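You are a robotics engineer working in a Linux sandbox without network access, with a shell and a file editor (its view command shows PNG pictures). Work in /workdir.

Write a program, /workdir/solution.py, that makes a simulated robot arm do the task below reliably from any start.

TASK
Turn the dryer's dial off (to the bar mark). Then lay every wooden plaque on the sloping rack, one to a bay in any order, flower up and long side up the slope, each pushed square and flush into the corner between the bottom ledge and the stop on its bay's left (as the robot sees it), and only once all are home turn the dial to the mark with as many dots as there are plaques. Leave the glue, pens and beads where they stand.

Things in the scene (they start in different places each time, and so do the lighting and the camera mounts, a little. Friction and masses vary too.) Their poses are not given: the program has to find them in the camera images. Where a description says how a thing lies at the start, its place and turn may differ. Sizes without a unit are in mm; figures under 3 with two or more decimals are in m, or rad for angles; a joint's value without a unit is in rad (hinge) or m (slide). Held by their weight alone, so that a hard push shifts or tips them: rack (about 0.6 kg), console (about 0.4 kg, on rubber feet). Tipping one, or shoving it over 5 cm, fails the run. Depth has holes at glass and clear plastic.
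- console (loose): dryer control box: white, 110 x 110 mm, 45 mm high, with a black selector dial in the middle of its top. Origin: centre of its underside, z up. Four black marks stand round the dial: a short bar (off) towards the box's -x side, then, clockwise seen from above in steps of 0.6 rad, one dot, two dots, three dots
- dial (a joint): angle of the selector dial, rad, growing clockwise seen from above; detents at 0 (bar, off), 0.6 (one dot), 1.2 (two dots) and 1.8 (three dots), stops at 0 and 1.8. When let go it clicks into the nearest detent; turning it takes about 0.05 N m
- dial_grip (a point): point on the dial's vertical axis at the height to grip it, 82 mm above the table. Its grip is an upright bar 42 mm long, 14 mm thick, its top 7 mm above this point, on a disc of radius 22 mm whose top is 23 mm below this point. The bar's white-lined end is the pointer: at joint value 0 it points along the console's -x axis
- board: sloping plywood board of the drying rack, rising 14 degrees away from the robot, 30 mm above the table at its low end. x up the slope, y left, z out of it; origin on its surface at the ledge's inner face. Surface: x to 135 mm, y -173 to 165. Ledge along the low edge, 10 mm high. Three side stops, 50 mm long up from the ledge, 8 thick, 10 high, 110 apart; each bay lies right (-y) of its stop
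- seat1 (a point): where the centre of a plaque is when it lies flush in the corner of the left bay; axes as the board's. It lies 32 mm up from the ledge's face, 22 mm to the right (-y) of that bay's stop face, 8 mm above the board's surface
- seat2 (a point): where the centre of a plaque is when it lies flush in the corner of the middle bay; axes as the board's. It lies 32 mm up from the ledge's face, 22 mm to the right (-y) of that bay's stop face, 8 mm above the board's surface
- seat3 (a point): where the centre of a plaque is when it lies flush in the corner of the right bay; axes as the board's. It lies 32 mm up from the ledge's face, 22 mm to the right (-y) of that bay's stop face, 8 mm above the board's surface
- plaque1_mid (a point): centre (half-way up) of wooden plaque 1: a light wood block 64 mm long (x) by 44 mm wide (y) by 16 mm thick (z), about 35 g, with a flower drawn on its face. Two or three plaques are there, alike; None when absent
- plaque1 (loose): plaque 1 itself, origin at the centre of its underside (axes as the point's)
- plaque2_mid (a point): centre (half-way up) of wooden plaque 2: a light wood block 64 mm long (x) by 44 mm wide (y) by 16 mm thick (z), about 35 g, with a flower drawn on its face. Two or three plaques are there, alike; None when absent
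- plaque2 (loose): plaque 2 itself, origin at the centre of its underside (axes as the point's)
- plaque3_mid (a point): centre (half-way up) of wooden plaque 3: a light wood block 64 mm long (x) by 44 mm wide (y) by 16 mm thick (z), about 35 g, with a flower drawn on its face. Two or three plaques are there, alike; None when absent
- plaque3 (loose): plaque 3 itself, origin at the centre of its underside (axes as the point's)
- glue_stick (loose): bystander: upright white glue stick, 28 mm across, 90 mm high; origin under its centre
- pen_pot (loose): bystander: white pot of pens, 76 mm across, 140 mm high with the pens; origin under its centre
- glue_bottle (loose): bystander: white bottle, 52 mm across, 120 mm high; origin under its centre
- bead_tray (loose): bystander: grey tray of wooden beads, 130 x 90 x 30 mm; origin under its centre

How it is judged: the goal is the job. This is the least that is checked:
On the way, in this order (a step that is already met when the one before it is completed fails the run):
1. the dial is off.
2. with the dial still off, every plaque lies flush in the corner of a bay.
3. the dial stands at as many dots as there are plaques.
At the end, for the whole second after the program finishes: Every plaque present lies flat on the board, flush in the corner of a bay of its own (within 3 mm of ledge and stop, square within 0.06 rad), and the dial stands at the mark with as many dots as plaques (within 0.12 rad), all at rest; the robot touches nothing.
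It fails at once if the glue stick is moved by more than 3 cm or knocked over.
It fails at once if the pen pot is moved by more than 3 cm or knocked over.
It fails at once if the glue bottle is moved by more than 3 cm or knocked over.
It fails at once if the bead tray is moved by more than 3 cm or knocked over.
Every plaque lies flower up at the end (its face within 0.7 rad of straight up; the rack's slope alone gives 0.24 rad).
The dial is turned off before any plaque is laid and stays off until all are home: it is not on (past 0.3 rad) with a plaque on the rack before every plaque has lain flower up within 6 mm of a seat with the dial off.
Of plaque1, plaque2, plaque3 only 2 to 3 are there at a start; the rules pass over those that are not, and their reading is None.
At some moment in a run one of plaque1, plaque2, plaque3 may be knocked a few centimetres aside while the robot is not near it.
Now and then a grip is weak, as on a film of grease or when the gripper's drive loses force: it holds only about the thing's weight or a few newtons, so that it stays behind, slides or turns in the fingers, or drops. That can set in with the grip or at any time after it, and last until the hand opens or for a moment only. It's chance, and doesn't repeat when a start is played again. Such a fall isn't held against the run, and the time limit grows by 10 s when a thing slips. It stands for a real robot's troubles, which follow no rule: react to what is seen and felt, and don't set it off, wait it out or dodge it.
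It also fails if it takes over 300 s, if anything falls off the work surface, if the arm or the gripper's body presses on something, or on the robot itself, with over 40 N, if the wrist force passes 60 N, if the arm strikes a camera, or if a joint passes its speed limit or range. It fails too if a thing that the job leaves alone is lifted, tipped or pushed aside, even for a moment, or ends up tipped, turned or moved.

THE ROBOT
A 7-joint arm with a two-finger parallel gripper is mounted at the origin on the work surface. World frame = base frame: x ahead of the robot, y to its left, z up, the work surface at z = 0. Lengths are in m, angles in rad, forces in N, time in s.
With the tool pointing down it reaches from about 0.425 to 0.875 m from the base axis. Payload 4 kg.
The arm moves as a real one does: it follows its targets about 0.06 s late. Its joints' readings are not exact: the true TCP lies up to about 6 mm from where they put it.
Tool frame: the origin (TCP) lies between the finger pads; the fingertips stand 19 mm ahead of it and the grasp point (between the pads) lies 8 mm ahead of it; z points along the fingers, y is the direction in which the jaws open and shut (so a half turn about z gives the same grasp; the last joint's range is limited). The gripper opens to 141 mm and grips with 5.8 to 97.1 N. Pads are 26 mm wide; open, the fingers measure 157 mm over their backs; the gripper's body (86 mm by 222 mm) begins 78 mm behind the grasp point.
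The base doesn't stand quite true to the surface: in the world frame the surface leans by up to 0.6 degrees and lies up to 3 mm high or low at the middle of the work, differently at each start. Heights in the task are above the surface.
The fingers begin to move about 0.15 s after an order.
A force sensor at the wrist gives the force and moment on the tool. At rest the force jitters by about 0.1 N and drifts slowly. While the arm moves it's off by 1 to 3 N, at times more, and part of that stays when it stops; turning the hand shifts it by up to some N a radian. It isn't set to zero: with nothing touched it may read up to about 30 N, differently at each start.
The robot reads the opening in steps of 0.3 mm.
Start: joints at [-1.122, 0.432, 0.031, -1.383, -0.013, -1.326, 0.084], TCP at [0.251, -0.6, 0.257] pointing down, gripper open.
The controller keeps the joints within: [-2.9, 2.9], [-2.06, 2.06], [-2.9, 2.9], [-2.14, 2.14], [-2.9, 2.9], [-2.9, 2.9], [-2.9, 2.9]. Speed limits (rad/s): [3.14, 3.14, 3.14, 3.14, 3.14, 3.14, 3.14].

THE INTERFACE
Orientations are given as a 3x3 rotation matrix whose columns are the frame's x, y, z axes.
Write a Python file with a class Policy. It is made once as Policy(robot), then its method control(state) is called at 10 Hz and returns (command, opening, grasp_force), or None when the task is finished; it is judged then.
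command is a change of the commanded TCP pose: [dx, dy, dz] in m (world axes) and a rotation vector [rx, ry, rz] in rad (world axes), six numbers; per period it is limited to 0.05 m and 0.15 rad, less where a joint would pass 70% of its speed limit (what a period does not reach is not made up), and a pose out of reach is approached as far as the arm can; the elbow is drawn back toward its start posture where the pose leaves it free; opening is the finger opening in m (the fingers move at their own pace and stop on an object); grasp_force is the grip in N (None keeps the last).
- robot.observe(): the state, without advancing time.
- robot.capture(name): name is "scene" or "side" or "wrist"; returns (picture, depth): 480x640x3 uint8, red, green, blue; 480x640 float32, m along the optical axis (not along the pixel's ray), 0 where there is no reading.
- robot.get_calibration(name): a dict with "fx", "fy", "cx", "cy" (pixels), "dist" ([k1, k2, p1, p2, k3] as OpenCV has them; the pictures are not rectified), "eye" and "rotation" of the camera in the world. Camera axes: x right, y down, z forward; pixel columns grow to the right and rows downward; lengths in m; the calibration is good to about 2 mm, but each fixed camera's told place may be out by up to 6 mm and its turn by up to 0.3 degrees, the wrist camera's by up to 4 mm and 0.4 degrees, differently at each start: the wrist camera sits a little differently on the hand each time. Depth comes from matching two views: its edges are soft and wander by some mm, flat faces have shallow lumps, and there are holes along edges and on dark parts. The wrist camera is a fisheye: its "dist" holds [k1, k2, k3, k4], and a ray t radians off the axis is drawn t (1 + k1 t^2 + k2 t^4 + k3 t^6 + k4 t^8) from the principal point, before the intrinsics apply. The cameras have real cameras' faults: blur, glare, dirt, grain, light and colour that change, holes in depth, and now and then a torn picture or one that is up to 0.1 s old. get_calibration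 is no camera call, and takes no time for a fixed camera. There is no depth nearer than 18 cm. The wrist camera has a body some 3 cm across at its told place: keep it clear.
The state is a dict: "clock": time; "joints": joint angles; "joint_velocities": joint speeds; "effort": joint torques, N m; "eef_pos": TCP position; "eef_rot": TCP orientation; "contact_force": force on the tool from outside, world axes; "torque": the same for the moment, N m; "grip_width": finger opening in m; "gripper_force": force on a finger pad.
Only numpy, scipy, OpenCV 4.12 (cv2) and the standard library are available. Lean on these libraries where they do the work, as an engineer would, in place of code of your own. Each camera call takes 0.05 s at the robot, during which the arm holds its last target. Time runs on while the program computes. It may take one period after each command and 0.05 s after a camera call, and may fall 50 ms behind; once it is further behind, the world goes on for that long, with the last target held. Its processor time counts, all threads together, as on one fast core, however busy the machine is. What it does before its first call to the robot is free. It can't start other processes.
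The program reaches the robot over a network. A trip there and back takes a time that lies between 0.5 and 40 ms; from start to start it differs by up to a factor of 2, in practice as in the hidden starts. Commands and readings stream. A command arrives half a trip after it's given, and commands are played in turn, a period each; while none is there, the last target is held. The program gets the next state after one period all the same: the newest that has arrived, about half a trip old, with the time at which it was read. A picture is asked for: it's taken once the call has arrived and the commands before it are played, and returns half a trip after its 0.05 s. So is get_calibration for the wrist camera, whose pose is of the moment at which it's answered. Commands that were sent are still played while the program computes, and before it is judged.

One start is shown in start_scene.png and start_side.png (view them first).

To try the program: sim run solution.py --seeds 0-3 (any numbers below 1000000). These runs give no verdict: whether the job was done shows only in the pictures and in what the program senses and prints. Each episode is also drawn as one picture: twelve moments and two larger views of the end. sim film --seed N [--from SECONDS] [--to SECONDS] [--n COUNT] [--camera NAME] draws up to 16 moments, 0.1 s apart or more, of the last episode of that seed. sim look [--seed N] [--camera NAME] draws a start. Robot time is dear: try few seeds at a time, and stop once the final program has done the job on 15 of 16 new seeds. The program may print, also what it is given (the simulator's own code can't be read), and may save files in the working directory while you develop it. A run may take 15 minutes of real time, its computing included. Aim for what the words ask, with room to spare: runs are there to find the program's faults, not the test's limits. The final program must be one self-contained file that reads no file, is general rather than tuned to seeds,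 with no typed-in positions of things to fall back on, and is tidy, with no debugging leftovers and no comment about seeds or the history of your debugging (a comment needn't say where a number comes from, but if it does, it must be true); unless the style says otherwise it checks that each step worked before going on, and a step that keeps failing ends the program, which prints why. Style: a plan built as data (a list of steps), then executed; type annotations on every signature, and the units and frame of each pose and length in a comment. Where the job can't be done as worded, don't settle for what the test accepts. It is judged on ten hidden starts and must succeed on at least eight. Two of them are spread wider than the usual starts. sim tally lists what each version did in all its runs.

View /workdir/start_scene.png

View /workdir/start_side.png

```bash
cd /workdir; ls -la; sim --help; sim run --help; sim look --help; sim film --help; nproc; python3 -c "import matplotlib"; python3 --version
```

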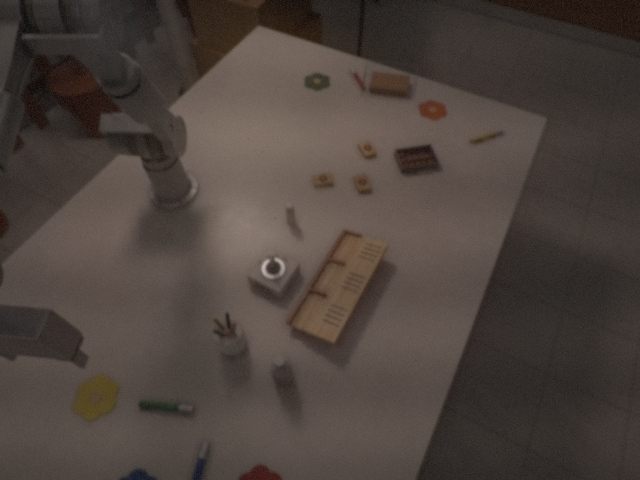

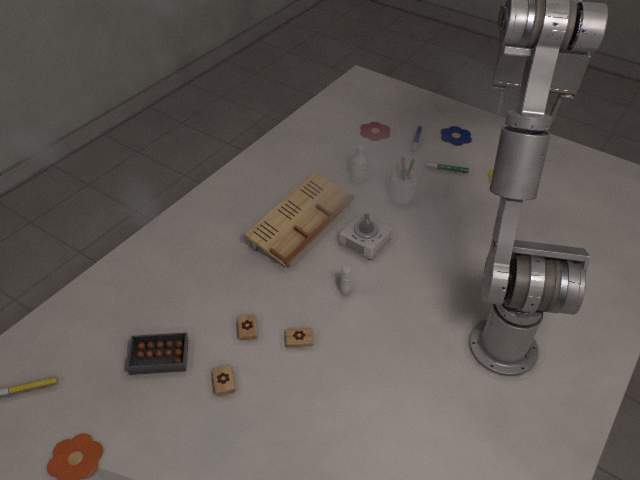

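```text
total 820
drwxr-xr-x  3 agent agent   4096 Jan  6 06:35 .
drwxr-xr-x 23 root  root    4096 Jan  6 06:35 ..
drwxr-xr-x  2 agent agent   4096 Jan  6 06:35 pics
-rw-r--r--  1 agent agent 391702 Jan  1  1970 start_scene.png
-rw-r--r--  1 agent agent 433014 Jan  1  1970 start_side.png
usage: sim [-h] {run,look,film,tally} ...

positional arguments:
  {run,look,film,tally}

options:
  -h, --help            show this help message and exit
usage: sim run [-h] [--seeds SEEDS] [--film] program

positional arguments:
  program

options:
  -h, --help     show this help message and exit
  --seeds SEEDS
  --film
usage: sim look [-h] [--seed SEED] [--camera CAMERA]

options:
  -h, --help       show this help message and exit
  --seed SEED
  --camera CAMERA
usage: sim film [-h] [--seed SEED] [--from START] [--to STOP] [--n N]
                [--camera CAMERA]

options:
  -h, --help       show this help message and exit
  --seed SEED
  --from START
  --to STOP
  --n N
  --camera CAMERA
4
Python 3.13.15
Traceback (most recent call last):
  File "<string>", line 1, in <module>
    import matplotlib
ModuleNotFoundError: No module named 'matplotlib'
```

```bash
cd /workdir; for s in 1 2 3 4 5 6; do sim look --seed $s --camera side; done; sim look --seed 1 --camera wrist; sim look --seed 2; ls pics; sim tally
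```

```text
picture: /workdir/pics/look_1.png
picture: /workdir/pics/look_2.png
picture: /workdir/pics/look_3.png
picture: /workdir/pics/look_4.png
picture: /workdir/pics/look_5.png
picture: /workdir/pics/look_6.png
picture: /workdir/pics/look_7.png
picture: /workdir/pics/look_8.png
look_1.png
look_2.png
look_3.png
look_4.png
look_5.png
look_6.png
look_7.png
look_8.png
no runs yet
```

```bash
cd /workdir; python3 -c "
import cv2,numpy as np
im=[cv2.imread(f'pics/look_{i}.png') for i in range(1,9)]
print([i.shape for i in im])
im=[cv2.resize(i,(640,480)) for i in im]
cv2.imwrite('m.png',np.vstack([np.hstack(im[0:3]),np.hstack(im[3:6]),np.hstack(im[6:8]+[im[0]*0])]))"
```

View /workdir/m.png

```text
[(480, 640, 3), (480, 640, 3), (480, 640, 3), (480, 640, 3), (480, 640, 3), (480, 640, 3), (480, 640, 3), (480, 640, 3)]
```

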